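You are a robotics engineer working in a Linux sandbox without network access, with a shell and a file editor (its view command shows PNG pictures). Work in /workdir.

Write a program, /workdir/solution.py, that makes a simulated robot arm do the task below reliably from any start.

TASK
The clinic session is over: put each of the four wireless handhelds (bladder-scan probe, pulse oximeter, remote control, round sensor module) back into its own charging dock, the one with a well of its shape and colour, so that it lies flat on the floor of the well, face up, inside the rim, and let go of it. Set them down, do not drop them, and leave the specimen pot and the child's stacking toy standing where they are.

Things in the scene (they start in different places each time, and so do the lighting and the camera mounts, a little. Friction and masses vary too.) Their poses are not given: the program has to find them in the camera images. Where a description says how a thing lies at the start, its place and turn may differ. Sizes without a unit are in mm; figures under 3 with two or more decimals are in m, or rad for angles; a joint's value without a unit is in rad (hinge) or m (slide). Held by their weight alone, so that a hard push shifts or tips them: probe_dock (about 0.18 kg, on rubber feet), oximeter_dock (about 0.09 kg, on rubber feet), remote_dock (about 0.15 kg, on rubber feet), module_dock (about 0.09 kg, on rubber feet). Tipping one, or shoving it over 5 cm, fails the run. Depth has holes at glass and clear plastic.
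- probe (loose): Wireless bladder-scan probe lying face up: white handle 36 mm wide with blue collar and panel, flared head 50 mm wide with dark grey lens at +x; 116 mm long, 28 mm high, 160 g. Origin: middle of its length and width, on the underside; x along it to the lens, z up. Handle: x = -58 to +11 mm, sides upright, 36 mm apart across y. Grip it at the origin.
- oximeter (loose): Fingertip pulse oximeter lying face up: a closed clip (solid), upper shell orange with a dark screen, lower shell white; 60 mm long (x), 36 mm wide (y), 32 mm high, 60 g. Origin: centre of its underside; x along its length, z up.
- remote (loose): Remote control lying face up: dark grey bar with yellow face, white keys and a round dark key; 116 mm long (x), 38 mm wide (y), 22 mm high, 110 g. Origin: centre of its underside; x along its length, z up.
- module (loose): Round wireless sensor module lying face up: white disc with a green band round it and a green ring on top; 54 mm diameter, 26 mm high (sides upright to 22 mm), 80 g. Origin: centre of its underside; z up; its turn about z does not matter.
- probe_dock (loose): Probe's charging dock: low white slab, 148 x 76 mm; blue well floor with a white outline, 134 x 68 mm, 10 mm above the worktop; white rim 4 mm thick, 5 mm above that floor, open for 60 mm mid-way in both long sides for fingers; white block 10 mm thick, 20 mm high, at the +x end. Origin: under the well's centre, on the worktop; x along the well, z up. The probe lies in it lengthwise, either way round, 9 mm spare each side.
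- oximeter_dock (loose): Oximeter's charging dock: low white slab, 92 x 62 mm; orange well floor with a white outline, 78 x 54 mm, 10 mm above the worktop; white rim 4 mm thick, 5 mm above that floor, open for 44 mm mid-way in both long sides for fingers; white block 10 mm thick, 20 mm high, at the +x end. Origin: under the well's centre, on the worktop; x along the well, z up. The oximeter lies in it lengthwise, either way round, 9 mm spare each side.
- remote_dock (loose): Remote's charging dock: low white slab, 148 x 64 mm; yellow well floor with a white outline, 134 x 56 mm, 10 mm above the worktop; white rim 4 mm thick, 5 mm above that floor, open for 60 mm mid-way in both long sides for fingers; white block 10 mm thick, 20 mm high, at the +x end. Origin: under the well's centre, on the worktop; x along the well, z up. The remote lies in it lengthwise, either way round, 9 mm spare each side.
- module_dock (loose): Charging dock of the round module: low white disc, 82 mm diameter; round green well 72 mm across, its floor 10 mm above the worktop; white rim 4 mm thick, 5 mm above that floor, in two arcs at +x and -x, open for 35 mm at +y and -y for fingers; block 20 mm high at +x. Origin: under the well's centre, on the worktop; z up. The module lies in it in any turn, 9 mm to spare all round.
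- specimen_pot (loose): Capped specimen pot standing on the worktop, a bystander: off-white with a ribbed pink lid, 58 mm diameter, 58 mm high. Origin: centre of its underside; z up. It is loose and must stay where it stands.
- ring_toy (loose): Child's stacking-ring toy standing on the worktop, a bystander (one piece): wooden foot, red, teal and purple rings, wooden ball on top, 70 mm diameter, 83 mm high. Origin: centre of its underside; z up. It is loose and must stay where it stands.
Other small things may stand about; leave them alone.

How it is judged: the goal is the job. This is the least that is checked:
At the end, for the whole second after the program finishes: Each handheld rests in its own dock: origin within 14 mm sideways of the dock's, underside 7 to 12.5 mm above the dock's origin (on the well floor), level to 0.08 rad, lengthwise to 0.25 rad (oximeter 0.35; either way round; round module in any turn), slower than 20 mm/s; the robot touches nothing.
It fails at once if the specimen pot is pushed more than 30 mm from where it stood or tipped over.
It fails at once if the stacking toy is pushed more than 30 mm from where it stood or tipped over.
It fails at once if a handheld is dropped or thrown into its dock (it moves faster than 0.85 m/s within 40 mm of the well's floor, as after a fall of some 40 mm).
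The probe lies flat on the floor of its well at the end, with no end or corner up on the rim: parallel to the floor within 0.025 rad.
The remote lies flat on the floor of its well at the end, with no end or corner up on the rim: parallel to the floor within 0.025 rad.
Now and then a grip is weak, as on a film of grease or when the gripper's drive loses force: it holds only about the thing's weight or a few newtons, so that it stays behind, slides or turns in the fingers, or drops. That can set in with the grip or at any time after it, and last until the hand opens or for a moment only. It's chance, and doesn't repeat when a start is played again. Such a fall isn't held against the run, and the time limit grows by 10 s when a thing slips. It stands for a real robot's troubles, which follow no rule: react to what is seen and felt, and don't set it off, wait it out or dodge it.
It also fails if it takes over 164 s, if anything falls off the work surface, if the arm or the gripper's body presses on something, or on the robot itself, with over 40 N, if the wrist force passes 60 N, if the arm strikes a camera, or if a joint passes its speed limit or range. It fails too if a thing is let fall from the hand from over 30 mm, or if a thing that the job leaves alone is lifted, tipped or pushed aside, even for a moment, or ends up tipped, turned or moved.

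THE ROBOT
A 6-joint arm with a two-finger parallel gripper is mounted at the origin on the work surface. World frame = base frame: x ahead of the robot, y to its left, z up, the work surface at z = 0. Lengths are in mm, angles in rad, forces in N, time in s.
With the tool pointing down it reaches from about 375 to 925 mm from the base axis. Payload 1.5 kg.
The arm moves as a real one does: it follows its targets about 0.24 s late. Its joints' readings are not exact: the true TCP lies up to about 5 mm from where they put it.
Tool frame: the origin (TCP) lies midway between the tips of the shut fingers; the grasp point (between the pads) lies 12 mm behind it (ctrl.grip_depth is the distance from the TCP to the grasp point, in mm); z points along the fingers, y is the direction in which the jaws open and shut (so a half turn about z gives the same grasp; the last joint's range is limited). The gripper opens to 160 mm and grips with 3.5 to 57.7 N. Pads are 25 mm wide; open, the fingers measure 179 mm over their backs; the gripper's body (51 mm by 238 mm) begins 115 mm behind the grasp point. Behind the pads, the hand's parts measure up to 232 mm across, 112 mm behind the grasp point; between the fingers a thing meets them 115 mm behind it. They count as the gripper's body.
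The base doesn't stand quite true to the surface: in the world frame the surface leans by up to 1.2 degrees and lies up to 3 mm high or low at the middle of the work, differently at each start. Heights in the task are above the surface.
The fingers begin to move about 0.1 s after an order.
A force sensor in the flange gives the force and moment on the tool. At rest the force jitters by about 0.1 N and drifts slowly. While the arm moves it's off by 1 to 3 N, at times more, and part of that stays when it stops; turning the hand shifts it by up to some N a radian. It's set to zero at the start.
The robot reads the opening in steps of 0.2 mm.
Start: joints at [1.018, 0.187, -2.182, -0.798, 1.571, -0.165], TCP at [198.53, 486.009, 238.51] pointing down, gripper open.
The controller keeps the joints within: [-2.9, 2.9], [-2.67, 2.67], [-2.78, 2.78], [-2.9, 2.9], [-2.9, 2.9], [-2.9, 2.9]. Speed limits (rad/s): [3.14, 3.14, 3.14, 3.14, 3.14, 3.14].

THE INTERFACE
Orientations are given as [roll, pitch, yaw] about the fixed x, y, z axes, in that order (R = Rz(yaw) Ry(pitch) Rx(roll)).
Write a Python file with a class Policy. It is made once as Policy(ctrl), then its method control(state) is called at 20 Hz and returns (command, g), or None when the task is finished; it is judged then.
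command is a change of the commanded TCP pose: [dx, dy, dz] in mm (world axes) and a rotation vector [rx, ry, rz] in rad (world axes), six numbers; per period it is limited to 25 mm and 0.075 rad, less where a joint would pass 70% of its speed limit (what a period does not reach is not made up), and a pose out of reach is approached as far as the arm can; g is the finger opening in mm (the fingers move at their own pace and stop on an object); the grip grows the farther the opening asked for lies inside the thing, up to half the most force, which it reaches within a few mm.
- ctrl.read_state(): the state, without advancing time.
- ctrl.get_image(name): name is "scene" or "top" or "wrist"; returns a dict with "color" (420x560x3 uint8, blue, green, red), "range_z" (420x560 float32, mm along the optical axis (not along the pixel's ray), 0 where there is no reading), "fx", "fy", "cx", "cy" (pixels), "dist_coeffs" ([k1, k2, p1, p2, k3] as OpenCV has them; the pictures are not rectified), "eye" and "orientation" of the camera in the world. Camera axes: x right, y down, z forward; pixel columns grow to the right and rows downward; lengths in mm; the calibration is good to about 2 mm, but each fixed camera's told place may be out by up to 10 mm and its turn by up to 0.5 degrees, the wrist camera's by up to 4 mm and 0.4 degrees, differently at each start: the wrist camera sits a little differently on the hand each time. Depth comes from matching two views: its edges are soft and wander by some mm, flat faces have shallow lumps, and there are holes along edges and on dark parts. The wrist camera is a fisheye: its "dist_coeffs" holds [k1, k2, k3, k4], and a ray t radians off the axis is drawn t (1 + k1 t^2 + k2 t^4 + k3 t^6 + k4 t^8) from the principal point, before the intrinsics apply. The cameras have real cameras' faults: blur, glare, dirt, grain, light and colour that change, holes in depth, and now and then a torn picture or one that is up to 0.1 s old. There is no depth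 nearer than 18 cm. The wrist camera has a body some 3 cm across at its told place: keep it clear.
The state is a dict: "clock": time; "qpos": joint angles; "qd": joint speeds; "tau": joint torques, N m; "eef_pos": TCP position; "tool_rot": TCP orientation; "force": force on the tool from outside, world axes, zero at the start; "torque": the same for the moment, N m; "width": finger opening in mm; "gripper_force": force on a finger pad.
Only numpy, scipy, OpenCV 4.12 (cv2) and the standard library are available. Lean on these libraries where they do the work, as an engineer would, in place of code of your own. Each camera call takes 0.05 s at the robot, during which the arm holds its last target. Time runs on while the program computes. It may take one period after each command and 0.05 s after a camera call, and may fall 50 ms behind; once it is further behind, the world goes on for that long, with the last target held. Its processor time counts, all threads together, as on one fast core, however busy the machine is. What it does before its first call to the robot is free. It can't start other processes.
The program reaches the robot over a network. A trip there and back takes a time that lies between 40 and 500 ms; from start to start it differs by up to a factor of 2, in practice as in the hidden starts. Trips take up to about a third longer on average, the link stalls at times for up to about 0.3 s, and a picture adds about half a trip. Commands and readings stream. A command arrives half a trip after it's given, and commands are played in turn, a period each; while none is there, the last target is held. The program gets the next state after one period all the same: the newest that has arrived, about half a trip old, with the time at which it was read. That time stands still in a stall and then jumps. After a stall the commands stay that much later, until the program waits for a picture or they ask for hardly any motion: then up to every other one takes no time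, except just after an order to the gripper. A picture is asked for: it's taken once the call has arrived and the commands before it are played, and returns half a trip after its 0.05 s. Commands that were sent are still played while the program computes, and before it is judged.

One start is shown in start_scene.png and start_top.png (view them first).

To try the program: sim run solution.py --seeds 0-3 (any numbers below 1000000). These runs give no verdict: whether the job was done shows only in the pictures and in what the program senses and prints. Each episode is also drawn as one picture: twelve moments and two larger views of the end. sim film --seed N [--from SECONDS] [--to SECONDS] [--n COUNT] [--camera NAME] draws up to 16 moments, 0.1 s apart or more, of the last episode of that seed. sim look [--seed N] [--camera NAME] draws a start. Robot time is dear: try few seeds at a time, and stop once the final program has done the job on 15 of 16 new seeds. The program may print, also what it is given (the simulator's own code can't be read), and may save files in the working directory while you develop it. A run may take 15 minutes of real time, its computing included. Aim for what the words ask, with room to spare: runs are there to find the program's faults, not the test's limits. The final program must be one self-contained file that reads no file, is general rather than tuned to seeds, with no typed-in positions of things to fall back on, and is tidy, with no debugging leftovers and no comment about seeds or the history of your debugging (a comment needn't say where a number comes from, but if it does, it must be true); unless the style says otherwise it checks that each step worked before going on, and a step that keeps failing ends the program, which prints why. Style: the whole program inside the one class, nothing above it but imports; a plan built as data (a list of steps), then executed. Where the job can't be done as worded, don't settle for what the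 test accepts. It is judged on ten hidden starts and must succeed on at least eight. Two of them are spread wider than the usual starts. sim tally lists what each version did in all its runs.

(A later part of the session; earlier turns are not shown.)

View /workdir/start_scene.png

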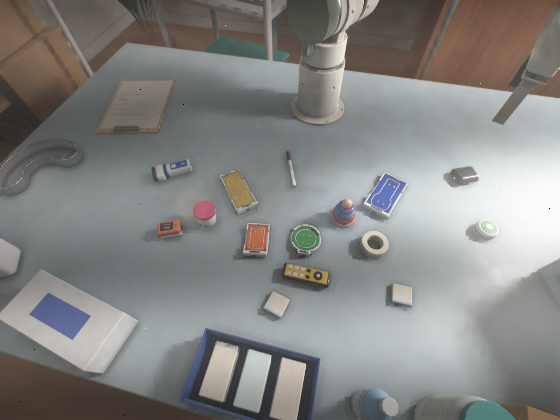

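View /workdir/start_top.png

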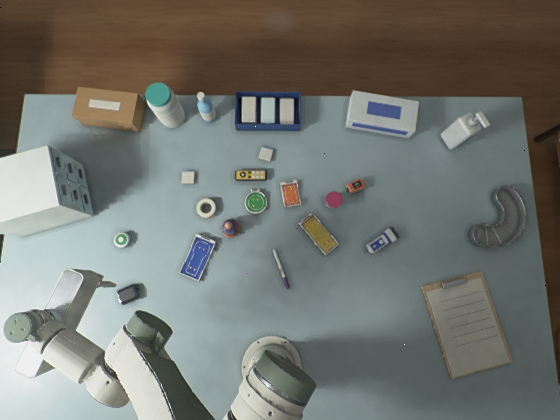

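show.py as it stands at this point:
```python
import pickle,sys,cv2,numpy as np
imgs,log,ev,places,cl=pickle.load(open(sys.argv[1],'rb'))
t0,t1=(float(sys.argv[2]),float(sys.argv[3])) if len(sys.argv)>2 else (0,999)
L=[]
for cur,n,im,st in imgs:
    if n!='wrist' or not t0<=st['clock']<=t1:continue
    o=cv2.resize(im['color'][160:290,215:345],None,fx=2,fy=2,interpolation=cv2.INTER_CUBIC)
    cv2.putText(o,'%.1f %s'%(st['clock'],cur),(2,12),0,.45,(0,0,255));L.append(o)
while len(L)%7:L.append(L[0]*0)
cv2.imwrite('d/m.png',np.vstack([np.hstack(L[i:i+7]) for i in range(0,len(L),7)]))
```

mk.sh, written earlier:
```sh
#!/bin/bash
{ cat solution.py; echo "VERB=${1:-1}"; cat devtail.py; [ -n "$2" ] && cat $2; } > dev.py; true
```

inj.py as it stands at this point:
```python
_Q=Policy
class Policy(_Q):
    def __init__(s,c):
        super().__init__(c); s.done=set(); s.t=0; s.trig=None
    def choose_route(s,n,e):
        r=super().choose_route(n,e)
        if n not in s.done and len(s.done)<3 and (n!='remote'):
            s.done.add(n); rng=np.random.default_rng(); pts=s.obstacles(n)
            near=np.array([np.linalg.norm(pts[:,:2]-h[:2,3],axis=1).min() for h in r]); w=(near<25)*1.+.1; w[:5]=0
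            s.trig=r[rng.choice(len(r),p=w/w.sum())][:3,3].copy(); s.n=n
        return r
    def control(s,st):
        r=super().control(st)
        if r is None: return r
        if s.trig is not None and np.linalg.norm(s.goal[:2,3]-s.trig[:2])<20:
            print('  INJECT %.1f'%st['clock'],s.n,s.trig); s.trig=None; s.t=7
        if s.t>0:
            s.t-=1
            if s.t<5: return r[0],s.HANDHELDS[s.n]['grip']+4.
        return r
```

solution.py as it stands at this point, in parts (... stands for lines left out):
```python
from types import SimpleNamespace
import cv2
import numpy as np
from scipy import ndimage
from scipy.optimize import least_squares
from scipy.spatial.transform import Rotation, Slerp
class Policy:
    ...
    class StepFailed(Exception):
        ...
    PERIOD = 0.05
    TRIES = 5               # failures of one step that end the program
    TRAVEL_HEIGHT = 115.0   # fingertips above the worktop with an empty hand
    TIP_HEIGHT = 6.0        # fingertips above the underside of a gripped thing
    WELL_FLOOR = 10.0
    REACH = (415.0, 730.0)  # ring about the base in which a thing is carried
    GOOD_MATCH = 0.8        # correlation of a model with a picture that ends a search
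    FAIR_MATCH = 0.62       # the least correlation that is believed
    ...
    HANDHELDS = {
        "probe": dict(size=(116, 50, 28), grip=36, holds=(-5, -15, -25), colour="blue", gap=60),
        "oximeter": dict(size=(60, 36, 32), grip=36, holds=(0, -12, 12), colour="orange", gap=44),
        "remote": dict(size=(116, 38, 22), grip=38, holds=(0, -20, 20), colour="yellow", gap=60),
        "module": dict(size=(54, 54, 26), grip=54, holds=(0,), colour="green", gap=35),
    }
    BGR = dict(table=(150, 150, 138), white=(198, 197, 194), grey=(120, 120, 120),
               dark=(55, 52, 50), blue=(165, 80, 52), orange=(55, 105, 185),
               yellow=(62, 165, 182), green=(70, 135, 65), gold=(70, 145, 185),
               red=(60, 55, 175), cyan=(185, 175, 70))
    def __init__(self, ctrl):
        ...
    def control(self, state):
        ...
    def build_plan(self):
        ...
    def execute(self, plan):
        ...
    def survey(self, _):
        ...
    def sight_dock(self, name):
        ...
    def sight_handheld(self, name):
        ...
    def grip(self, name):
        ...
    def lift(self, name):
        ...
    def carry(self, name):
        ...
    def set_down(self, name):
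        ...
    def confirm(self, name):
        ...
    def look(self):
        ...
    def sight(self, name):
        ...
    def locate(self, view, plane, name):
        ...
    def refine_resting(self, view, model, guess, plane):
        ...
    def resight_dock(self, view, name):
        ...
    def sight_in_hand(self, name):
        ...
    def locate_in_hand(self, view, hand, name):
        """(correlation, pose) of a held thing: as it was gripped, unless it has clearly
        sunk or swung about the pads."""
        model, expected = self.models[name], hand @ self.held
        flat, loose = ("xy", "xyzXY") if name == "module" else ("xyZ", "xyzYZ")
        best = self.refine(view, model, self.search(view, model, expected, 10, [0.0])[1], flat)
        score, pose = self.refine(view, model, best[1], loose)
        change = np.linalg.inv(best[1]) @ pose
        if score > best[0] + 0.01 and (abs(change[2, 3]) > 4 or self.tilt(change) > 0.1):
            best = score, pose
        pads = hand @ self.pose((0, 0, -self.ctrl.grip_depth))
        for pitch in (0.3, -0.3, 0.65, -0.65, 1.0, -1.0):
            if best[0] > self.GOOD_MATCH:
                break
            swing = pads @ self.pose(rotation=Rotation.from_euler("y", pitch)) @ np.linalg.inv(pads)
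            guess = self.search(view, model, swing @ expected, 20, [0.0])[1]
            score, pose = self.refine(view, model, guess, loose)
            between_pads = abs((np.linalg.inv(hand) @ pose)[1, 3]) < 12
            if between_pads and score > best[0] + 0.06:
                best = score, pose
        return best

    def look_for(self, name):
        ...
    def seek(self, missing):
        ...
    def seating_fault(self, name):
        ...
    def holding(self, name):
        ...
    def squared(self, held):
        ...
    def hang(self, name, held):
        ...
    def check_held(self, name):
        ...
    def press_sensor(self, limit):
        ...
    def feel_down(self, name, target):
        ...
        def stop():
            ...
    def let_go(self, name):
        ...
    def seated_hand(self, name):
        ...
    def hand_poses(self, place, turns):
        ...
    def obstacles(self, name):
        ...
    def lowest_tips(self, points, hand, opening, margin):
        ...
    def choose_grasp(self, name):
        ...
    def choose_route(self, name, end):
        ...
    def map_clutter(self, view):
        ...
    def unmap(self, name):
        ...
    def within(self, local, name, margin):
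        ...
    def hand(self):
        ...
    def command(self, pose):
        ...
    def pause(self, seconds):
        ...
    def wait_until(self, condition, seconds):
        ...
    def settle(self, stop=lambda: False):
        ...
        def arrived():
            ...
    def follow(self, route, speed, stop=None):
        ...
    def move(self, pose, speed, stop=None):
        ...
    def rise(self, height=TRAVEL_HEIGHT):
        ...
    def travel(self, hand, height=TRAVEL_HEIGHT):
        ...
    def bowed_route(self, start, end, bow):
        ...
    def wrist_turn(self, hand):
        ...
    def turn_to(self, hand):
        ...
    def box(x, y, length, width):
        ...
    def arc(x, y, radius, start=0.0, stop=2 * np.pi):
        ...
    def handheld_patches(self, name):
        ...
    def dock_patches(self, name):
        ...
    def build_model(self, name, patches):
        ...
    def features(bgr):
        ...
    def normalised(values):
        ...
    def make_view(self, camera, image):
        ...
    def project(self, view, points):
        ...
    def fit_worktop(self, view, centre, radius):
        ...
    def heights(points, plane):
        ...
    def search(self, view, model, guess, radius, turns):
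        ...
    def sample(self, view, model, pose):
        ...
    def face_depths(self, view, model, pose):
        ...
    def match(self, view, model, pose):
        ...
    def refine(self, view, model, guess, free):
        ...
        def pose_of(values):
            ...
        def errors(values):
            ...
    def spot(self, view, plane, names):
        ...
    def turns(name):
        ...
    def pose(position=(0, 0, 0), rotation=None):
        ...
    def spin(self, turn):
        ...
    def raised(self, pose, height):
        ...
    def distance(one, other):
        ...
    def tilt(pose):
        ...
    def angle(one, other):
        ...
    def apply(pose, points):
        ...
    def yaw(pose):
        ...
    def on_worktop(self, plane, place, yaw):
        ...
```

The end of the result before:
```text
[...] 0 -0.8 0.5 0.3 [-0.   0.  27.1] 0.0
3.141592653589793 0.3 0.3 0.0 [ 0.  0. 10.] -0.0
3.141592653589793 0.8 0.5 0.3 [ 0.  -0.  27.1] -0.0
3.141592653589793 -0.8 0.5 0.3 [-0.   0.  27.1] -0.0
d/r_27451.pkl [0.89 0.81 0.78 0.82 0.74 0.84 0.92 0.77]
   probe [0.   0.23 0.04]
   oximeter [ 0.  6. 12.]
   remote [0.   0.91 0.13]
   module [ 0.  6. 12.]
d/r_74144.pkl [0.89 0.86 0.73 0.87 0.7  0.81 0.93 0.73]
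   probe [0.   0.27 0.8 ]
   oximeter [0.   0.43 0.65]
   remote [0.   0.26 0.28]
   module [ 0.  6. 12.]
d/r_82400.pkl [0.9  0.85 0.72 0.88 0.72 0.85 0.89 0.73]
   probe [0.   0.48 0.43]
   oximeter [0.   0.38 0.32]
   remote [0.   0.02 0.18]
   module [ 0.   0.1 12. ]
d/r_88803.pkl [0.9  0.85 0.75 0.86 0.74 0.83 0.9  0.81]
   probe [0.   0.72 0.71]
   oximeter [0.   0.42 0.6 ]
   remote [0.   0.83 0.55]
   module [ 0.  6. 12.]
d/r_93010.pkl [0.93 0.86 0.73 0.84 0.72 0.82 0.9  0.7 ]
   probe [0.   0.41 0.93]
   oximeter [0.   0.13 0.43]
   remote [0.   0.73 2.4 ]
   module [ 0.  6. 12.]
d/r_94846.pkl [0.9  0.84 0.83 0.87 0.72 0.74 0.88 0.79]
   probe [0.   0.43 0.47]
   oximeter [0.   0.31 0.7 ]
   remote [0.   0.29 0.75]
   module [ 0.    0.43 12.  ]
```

```bash
cd /workdir; sed -i "s/ and (n!='remote'):/ and n!=s.skip:/; s/s.trig=None\$/s.trig=None; s.skip=np.random.default_rng().choice(list(s.HANDHELDS))/; s/<20:/<8:/" inj.py; grep -n skip inj.py; rm d/r_*; ./mk.sh 0 inj.py; time sim run dev.py --seeds 6-9
```

```text
4:        super().__init__(c); s.done=set(); s.t=0; s.trig=None; s.skip=np.random.default_rng().choice(list(s.HANDHELDS))
7:        if n not in s.done and len(s.done)<3 and n!=s.skip:
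seed 6: ran (123.27 s, 6.29 s of it while the program computed)
  peaks (forces smoothed over 0.04 s; joint_speed as a share of its limit): {'wrist_N': 11.24, 'joint_speed': 0.52}
  printed:
      INJECT 17.8 probe [618.84 189.71  54.75]
      19.0 hand probe False [ 3.98  1.17  7.08 -3.14 -0.   -0.01] dz 0.0 None 24.1 0.0
    19.0 s: set_down probe: it slipped out of the fingers
      35.8 seat probe [ 1.3   1.09 11.64  0.   -0.    0.02] (True, 1.3) None
      54.4 seat oximeter [ 0.1  -0.91 10.79  0.   -0.   -3.13] (True, -0.3) None
      INJECT 70.2 remote [447.59  38.46  96.55]
      71.6 hand remote False [-0.23  1.3   6.85 -3.14  0.   -3.14] dz 0.0 None 26.028 0.0
    71.6 s: set_down remote: it slipped out of the fingers
      88.7 seat remote [ 0.4  -0.46 11.43 -0.   -0.    3.13] (True, 0.8) None
      INJECT 103.2 module [489.15 314.03  58.39]
      104.5 hand module False [ 1.1   1.27  7.07  3.14 -0.    0.  ] dz 0.0 None 41.934 0.0
    104.5 s: set_down module: it slipped out of the fingers
      121.7 seat module [-0.85 -0.97 11.34  0.    0.   -2.79] (True, 0.3) None
    All four handhelds lie in their docks.
    /workdir/d/r_27451.pkl
seed 7: ran (124.03 s, 6.55 s of it while the program computed)
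  peaks (forces smoothed over 0.04 s; joint_speed as a share of its limit): {'wrist_N': 15.16, 'joint_speed': 0.51}
  printed:
      INJECT 15.8 probe [ 646.16 -180.28   52.01]
      17.2 hand probe False [-4.8  -0.54  7.19  3.14  0.    3.13] dz 0.0 None 24.1 0.0
    17.2 s: set_down probe: it slipped out of the fingers
      27.5 hand probe False [-4.82  0.19  7.78  3.14 -0.18  3.14] dz 0.0 None 24.1 0.0
    27.5 s: lift probe: it stayed behind or slipped out
      42.3 seat probe [-0.46 -5.08  9.75  0.    0.    3.14] (True, 4.5) None
      61.8 seat oximeter [ 0.77 -0.29 10.74 -0.   -0.   -0.01] (True, -0.4) None
      72.1 hand remote True [-0.38 -0.71  7.18  3.14  0.    3.14] dz -0.0 0.79 37.837 28.8
      INJECT 74.0 remote [590.1  247.86  68.62]
    74.9 s: carry remote: it slipped out of the fingers
      93.1 seat remote [ 0.03 -1.44 11.41  0.   -0.   -0.  ] (True, 2.5) None
      INJECT 103.6 module [394.05 314.69  56.96]
      104.8 hand module False [ 0.03 -0.77  7.1   3.14 -0.    0.  ] dz 0.0 None 41.934 0.0
    104.8 s: set_down module: it slipped out of the fingers
      122.5 seat module [-0.6  -0.73 11.3   0.    0.   -2.72] (True, 0.4) None
    All four handhelds lie in their docks.
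    /workdir/d/r_56006.pkl
seed 8: ran (117.8 s, 13.49 s of it while the program computed)
  peaks (forces smoothed over 0.04 s; joint_speed as a share of its limit): {'wrist_N': 7.6, 'joint_speed': 0.29}
  printed:
      INJECT 15.4 probe [414.73 -14.87  46.33]
    16.2 s: carry probe: it slipped out of the fingers
      33.2 seat probe [-0.2  -0.73 11.26  0.    0.    0.  ] (True, 2.3) None
      INJECT 43.6 oximeter [516.83 256.3   64.44]
    44.4 s: carry oximeter: it slipped out of the fingers
      seek {'oximeter'}
    55.3 s: sight_handheld oximeter: no camera sees the oximeter lying face up
      seek {'oximeter'}
    69.9 s: sight_handheld oximeter: no camera sees the oximeter lying face up
      seek {'oximeter'}
    85.0 s: sight_handheld oximeter: no camera sees the oximeter lying face up
      seek {'oximeter'}
    100.2 s: sight_handheld oximeter: no camera sees the oximeter lying face up
      seek {'oximeter'}
    115.0 s: sight_handheld oximeter: no camera sees the oximeter lying face up
    Giving up: that step has failed 5 times.
    /workdir/d/r_14732.pkl
seed 9: ran (65.4 s, 9.49 s of it while the program computed)
  peaks (forces smoothed over 0.04 s; joint_speed as a share of its limit): {'wrist_N': 2.91, 'joint_speed': 0.25}
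  printed:
      INJECT 13.5 probe [467.63  14.09  60.  ]
    14.3 s: carry probe: it slipped out of the fingers
      seek {'probe'}
    24.6 s: sight_handheld probe: the wrist camera does not find the probe
      seek {'probe'}
    34.2 s: sight_handheld probe: the wrist camera does not find the probe
      seek {'probe'}
    44.0 s: sight_handheld probe: the wrist camera does not find the probe
      seek {'probe'}
    53.7 s: sight_handheld probe: the wrist camera does not find the probe
      seek {'probe'}
    63.7 s: sight_handheld probe: the wrist camera does not find the probe
    Giving up: that step has failed 5 times.
    /workdir/d/r_4100.pkl
seed 6 drawn, picture: /workdir/pics/film_21_6.png
seed 7 drawn, picture: /workdir/pics/film_21_7.png
seed 8 drawn, picture: /workdir/pics/film_21_8.png
seed 9 drawn, picture: /workdir/pics/film_21_9.png
4 run

real	3m35.550s
user	0m0.039s
sys	0m0.024s
```

```bash
cd /workdir; python3 show.py d/r_14732.pkl 38 52; cp d/m.png d/a.png; python3 show.py d/r_4100.pkl 10 30; cp d/m.png d/b.png; python3 show.py d/r_56006.pkl 15 43; python3 -c "
import cv2,numpy as np
cv2.imwrite('d/m.png',np.vstack([cv2.imread('d/%s.png'%k) for k in 'abm']))"
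```

View /workdir/d/m.png

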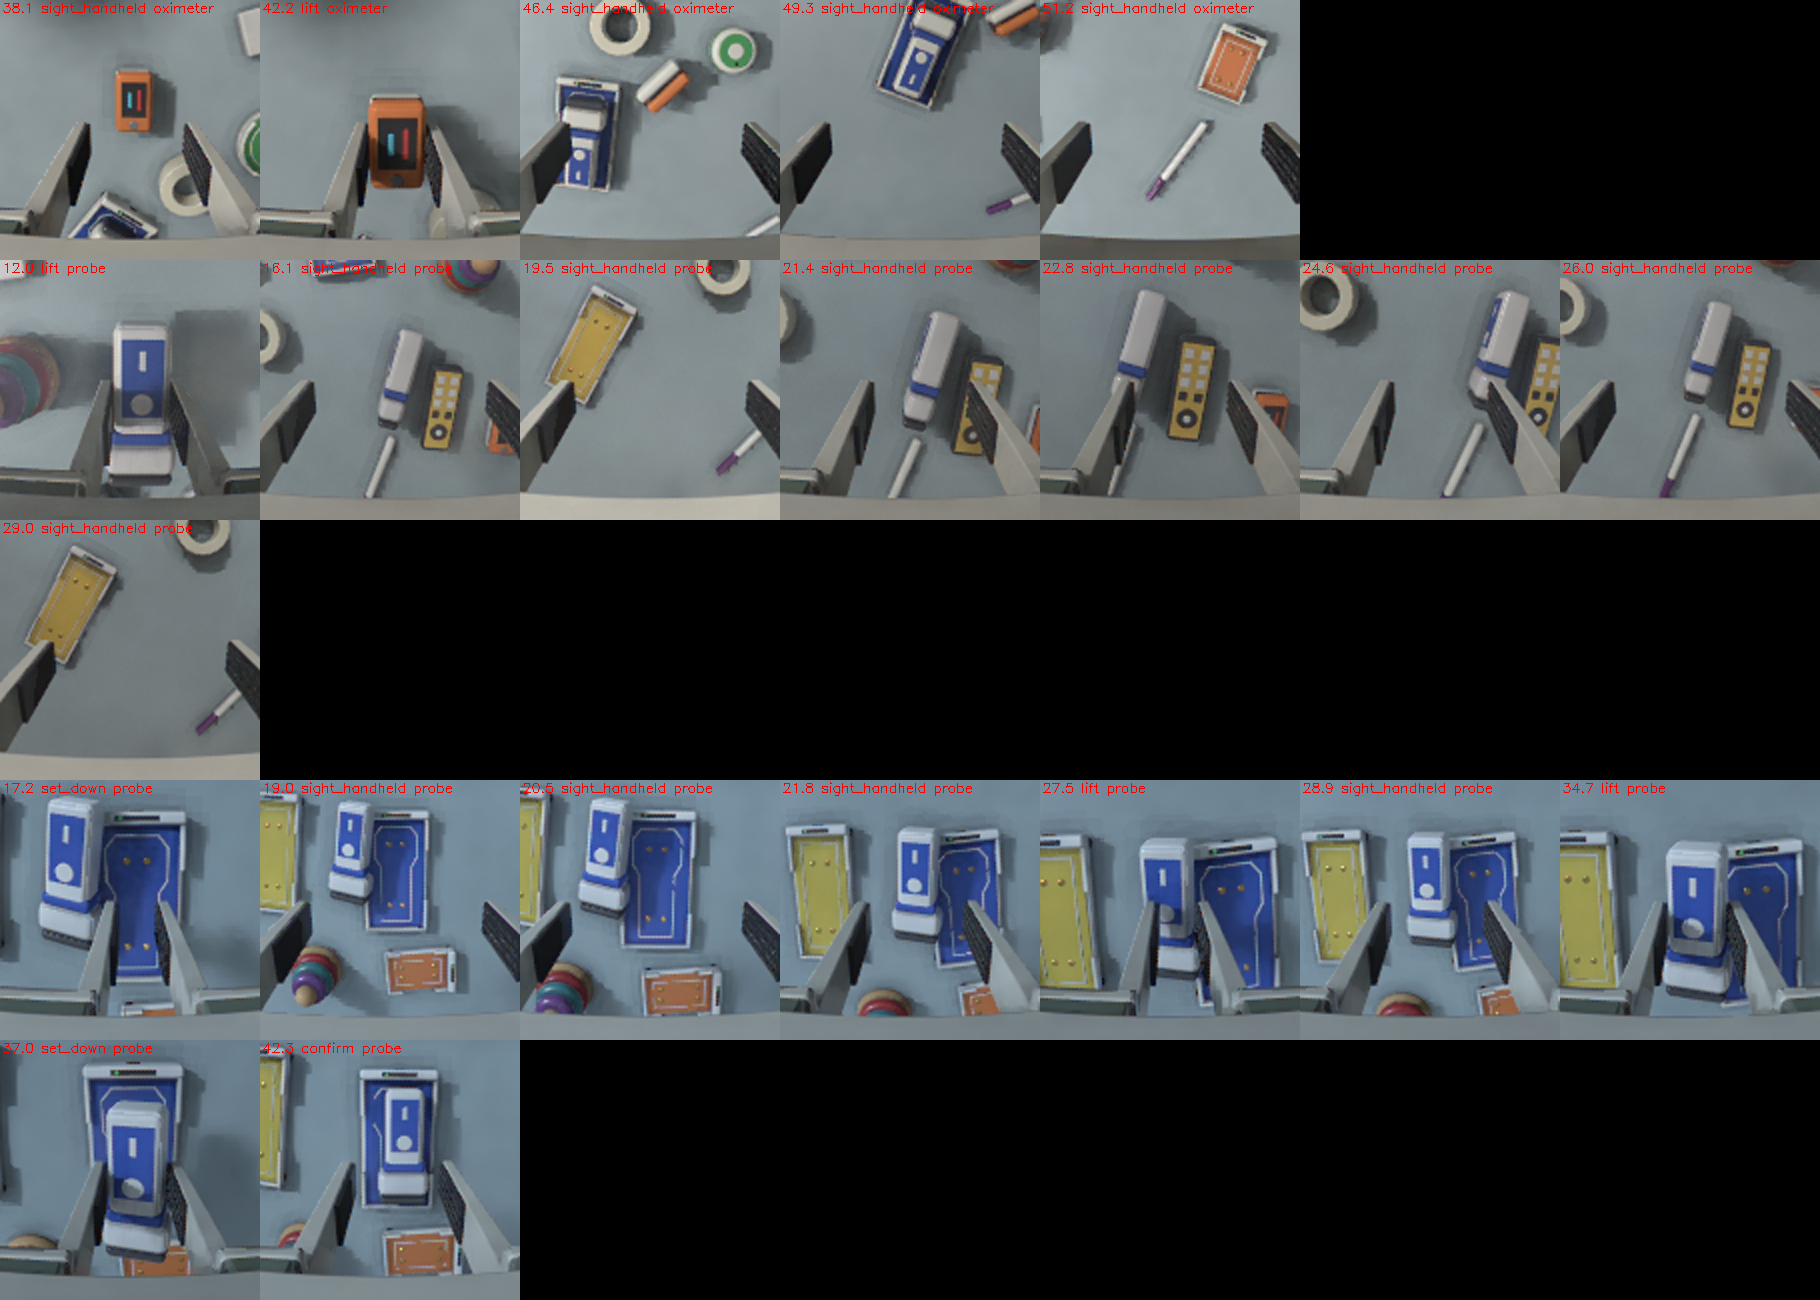

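```bash
cd /workdir; python3 - <<'E'
exec(open('ed.py').read())
rep('''("xy", "xyzXY") if name == "module" else ("xyZ", "xyzYZ")
''','''("xy", "xyzY") if name == "module" else ("xyZ", "xyzYZ")
        if name in self.fallen:     # picked up askew, it may stay rolled between the pads
            loose += "X"
''')
save()
E
rm d/r_*; ./mk.sh 0; time sim run dev.py --seeds 10-17
```

```text
seed 10: ran (91.17 s, 4.34 s of it while the program computed)
  peaks (forces smoothed over 0.04 s; joint_speed as a share of its limit): {'wrist_N': 11.33, 'joint_speed': 0.31}
  printed:
      25.3 seat probe [ 0.74 -0.44 10.6  -0.   -0.    0.01] (True, -0.9) None
      46.5 seat oximeter [ 0.5  -1.09 10.76 -0.   -0.    3.14] (True, -0.3) None
      67.6 seat remote [-1.14  0.42 10.97  0.    0.    0.  ] (True, -0.0) None
      89.6 seat module [-1.25 -1.22 11.23  0.    0.   -2.7 ] (True, -0.9) None
    All four handhelds lie in their docks.
    /workdir/d/r_28579.pkl
seed 11: ran (87.51 s, 4.46 s of it while the program computed)
  peaks (forces smoothed over 0.04 s; joint_speed as a share of its limit): {'wrist_N': 10.39, 'joint_speed': 0.41}
  printed:
      21.9 seat probe [ 1.58 -0.96 11.4  -0.    0.    0.  ] (True, 0.1) None
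      41.6 seat oximeter [ 1.46 -1.1  10.61  0.    0.    3.14] (True, -0.4) None
      65.0 seat remote [ 2.15 -0.49 11.42  0.    0.   -0.  ] (True, -0.4) None
      86.0 seat module [-1.57 -0.45 11.32  0.    0.   -2.81] (True, -0.9) None
    All four handhelds lie in their docks.
    /workdir/d/r_68881.pkl
seed 12: ran (92.79 s, 4.26 s of it while the program computed)
  peaks (forces smoothed over 0.04 s; joint_speed as a share of its limit): {'wrist_N': 12.79, 'joint_speed': 0.4}
  printed:
      26.1 seat probe [ 0.85  1.95  9.22  0.   -0.    3.12] (True, -0.2) None
      46.4 seat oximeter [ 0.5  -0.61 10.63  0.   -0.    3.14] (True, -1.2) None
      70.9 seat remote [-0.13 -1.08 11.38 -0.    0.    3.14] (True, -0.1) None
      91.2 seat module [ 1.03  0.09 11.15 -0.    0.   -0.21] (True, 0.3) None
    All four handhelds lie in their docks.
    /workdir/d/r_74937.pkl
seed 13: ran (85.76 s, 4.88 s of it while the program computed)
  peaks (forces smoothed over 0.04 s; joint_speed as a share of its limit): {'wrist_N': 14.79, 'joint_speed': 0.36}
  printed:
      22.7 seat probe [ 1.83 -0.93 11.22 -0.    0.   -0.  ] (True, 0.0) None
      44.8 seat oximeter [ 1.55 -0.78 10.63 -0.    0.   -0.01] (True, -0.9) None
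      65.0 seat remote [ 1.28 -1.13 11.19 -0.   -0.    3.14] (True, -0.8) None
      84.2 seat module [ 1.44 -0.34 11.32 -0.    0.   -0.09] (True, 0.1) None
    All four handhelds lie in their docks.
    /workdir/d/r_23146.pkl
seed 14: ran (84.25 s, 3.82 s of it while the program computed)
  peaks (forces smoothed over 0.04 s; joint_speed as a share of its limit): {'wrist_N': 11.02, 'joint_speed': 0.38}
  printed:
      21.3 seat probe [ 0.06  0.56 11.21  0.    0.    0.  ] (True, 4.4) None
      41.3 seat oximeter [ 1.43  0.79 10.87 -0.    0.    0.  ] (True, -1.0) None
      63.2 seat remote [ 0.18 -0.62 11.38 -0.   -0.   -0.  ] (True, 0.5) None
      82.7 seat module [ 1.63 -0.42 11.19 -0.   -0.   -0.38] (True, -0.8) None
    All four handhelds lie in their docks.
    /workdir/d/r_92906.pkl
seed 15: ran (82.34 s, 4.23 s of it while the program computed)
  peaks (forces smoothed over 0.04 s; joint_speed as a share of its limit): {'wrist_N': 10.98, 'joint_speed': 0.37}
  printed:
      19.5 seat probe [ 0.71 -0.96  9.93 -0.    0.   -3.14] (True, -1.2) None
      41.8 seat oximeter [-0.37 -1.03 10.76  0.   -0.    3.13] (True, -0.5) None
      60.7 seat remote [ 0.65 -0.31 11.33  0.    0.   -3.14] (True, -0.7) None
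    79.0 s: the floor of the module's well was not felt
      80.8 seat module [ 0.06  0.16 11.26 -0.   -0.    2.91] (False, -6.4) None
    All four handhelds lie in their docks.
    /workdir/d/r_79087.pkl
seed 16: ran (94.97 s, 4.16 s of it while the program computed)
  peaks (forces smoothed over 0.04 s; joint_speed as a share of its limit): {'wrist_N': 13.37, 'joint_speed': 0.4}
  printed:
      24.8 seat probe [1.36 0.73 9.47 0.   0.   3.12] (True, -0.4) None
      46.8 seat oximeter [ 1.53 -0.68 10.7  -0.    0.    3.13] (True, -1.0) None
      56.9 hand remote True [-0.32 -0.31  7.07  3.14  0.    3.14] dz -0.0 0.79 37.837 28.8
      67.6 seat remote [-1.68 -0.16 11.32 -0.   -0.    0.  ] (True, -0.7) None
      76.5 hand module False [ 0.01 -0.42  6.98  3.14 -0.    0.  ] dz 0.0 None 41.934 0.0
    76.5 s: lift module: it stayed behind or slipped out
      93.4 seat module [ 0.55 -0.83 11.29 -0.   -0.   -0.36] (True, -0.2) None
    All four handhelds lie in their docks.
    /workdir/d/r_85915.pkl
seed 17: ran (86.91 s, 4.26 s of it while the program computed)
  peaks (forces smoothed over 0.04 s; joint_speed as a share of its limit): {'wrist_N': 13.3, 'joint_speed': 0.39}
  printed:
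      19.8 seat probe [ 1.81 -0.03  9.55  0.   -0.    3.14] (True, -0.4) None
      38.6 seat oximeter [-1.14  0.7  10.85 -0.    0.   -3.14] (True, -1.2) None
      57.9 seat remote [-2.03 -0.17 11.2   0.   -0.    3.14] (True, -0.7) None
      69.3 hand module False [-0.21  0.07  6.91  3.14 -0.    0.  ] dz 0.0 None 41.934 0.0
    69.3 s: lift module: it stayed behind or slipped out
      85.4 seat module [-1.15  1.51 11.25  0.   -0.    2.37] (True, -0.4) None
    All four handhelds lie in their docks.
    /workdir/d/r_4167.pkl
seed 10 drawn, picture: /workdir/pics/film_29_10.png
seed 11 drawn, picture: /workdir/pics/film_29_11.png
seed 12 drawn, picture: /workdir/pics/film_29_12.png
seed 13 drawn, picture: /workdir/pics/film_29_13.png
seed 14 drawn, picture: /workdir/pics/film_29_14.png
seed 15 drawn, picture: /workdir/pics/film_29_15.png
seed 16 drawn, picture: /workdir/pics/film_29_16.png
seed 17 drawn, picture: /workdir/pics/film_29_17.png
8 run

real	4m46.224s
user	0m0.043s
sys	0m0.008s
```

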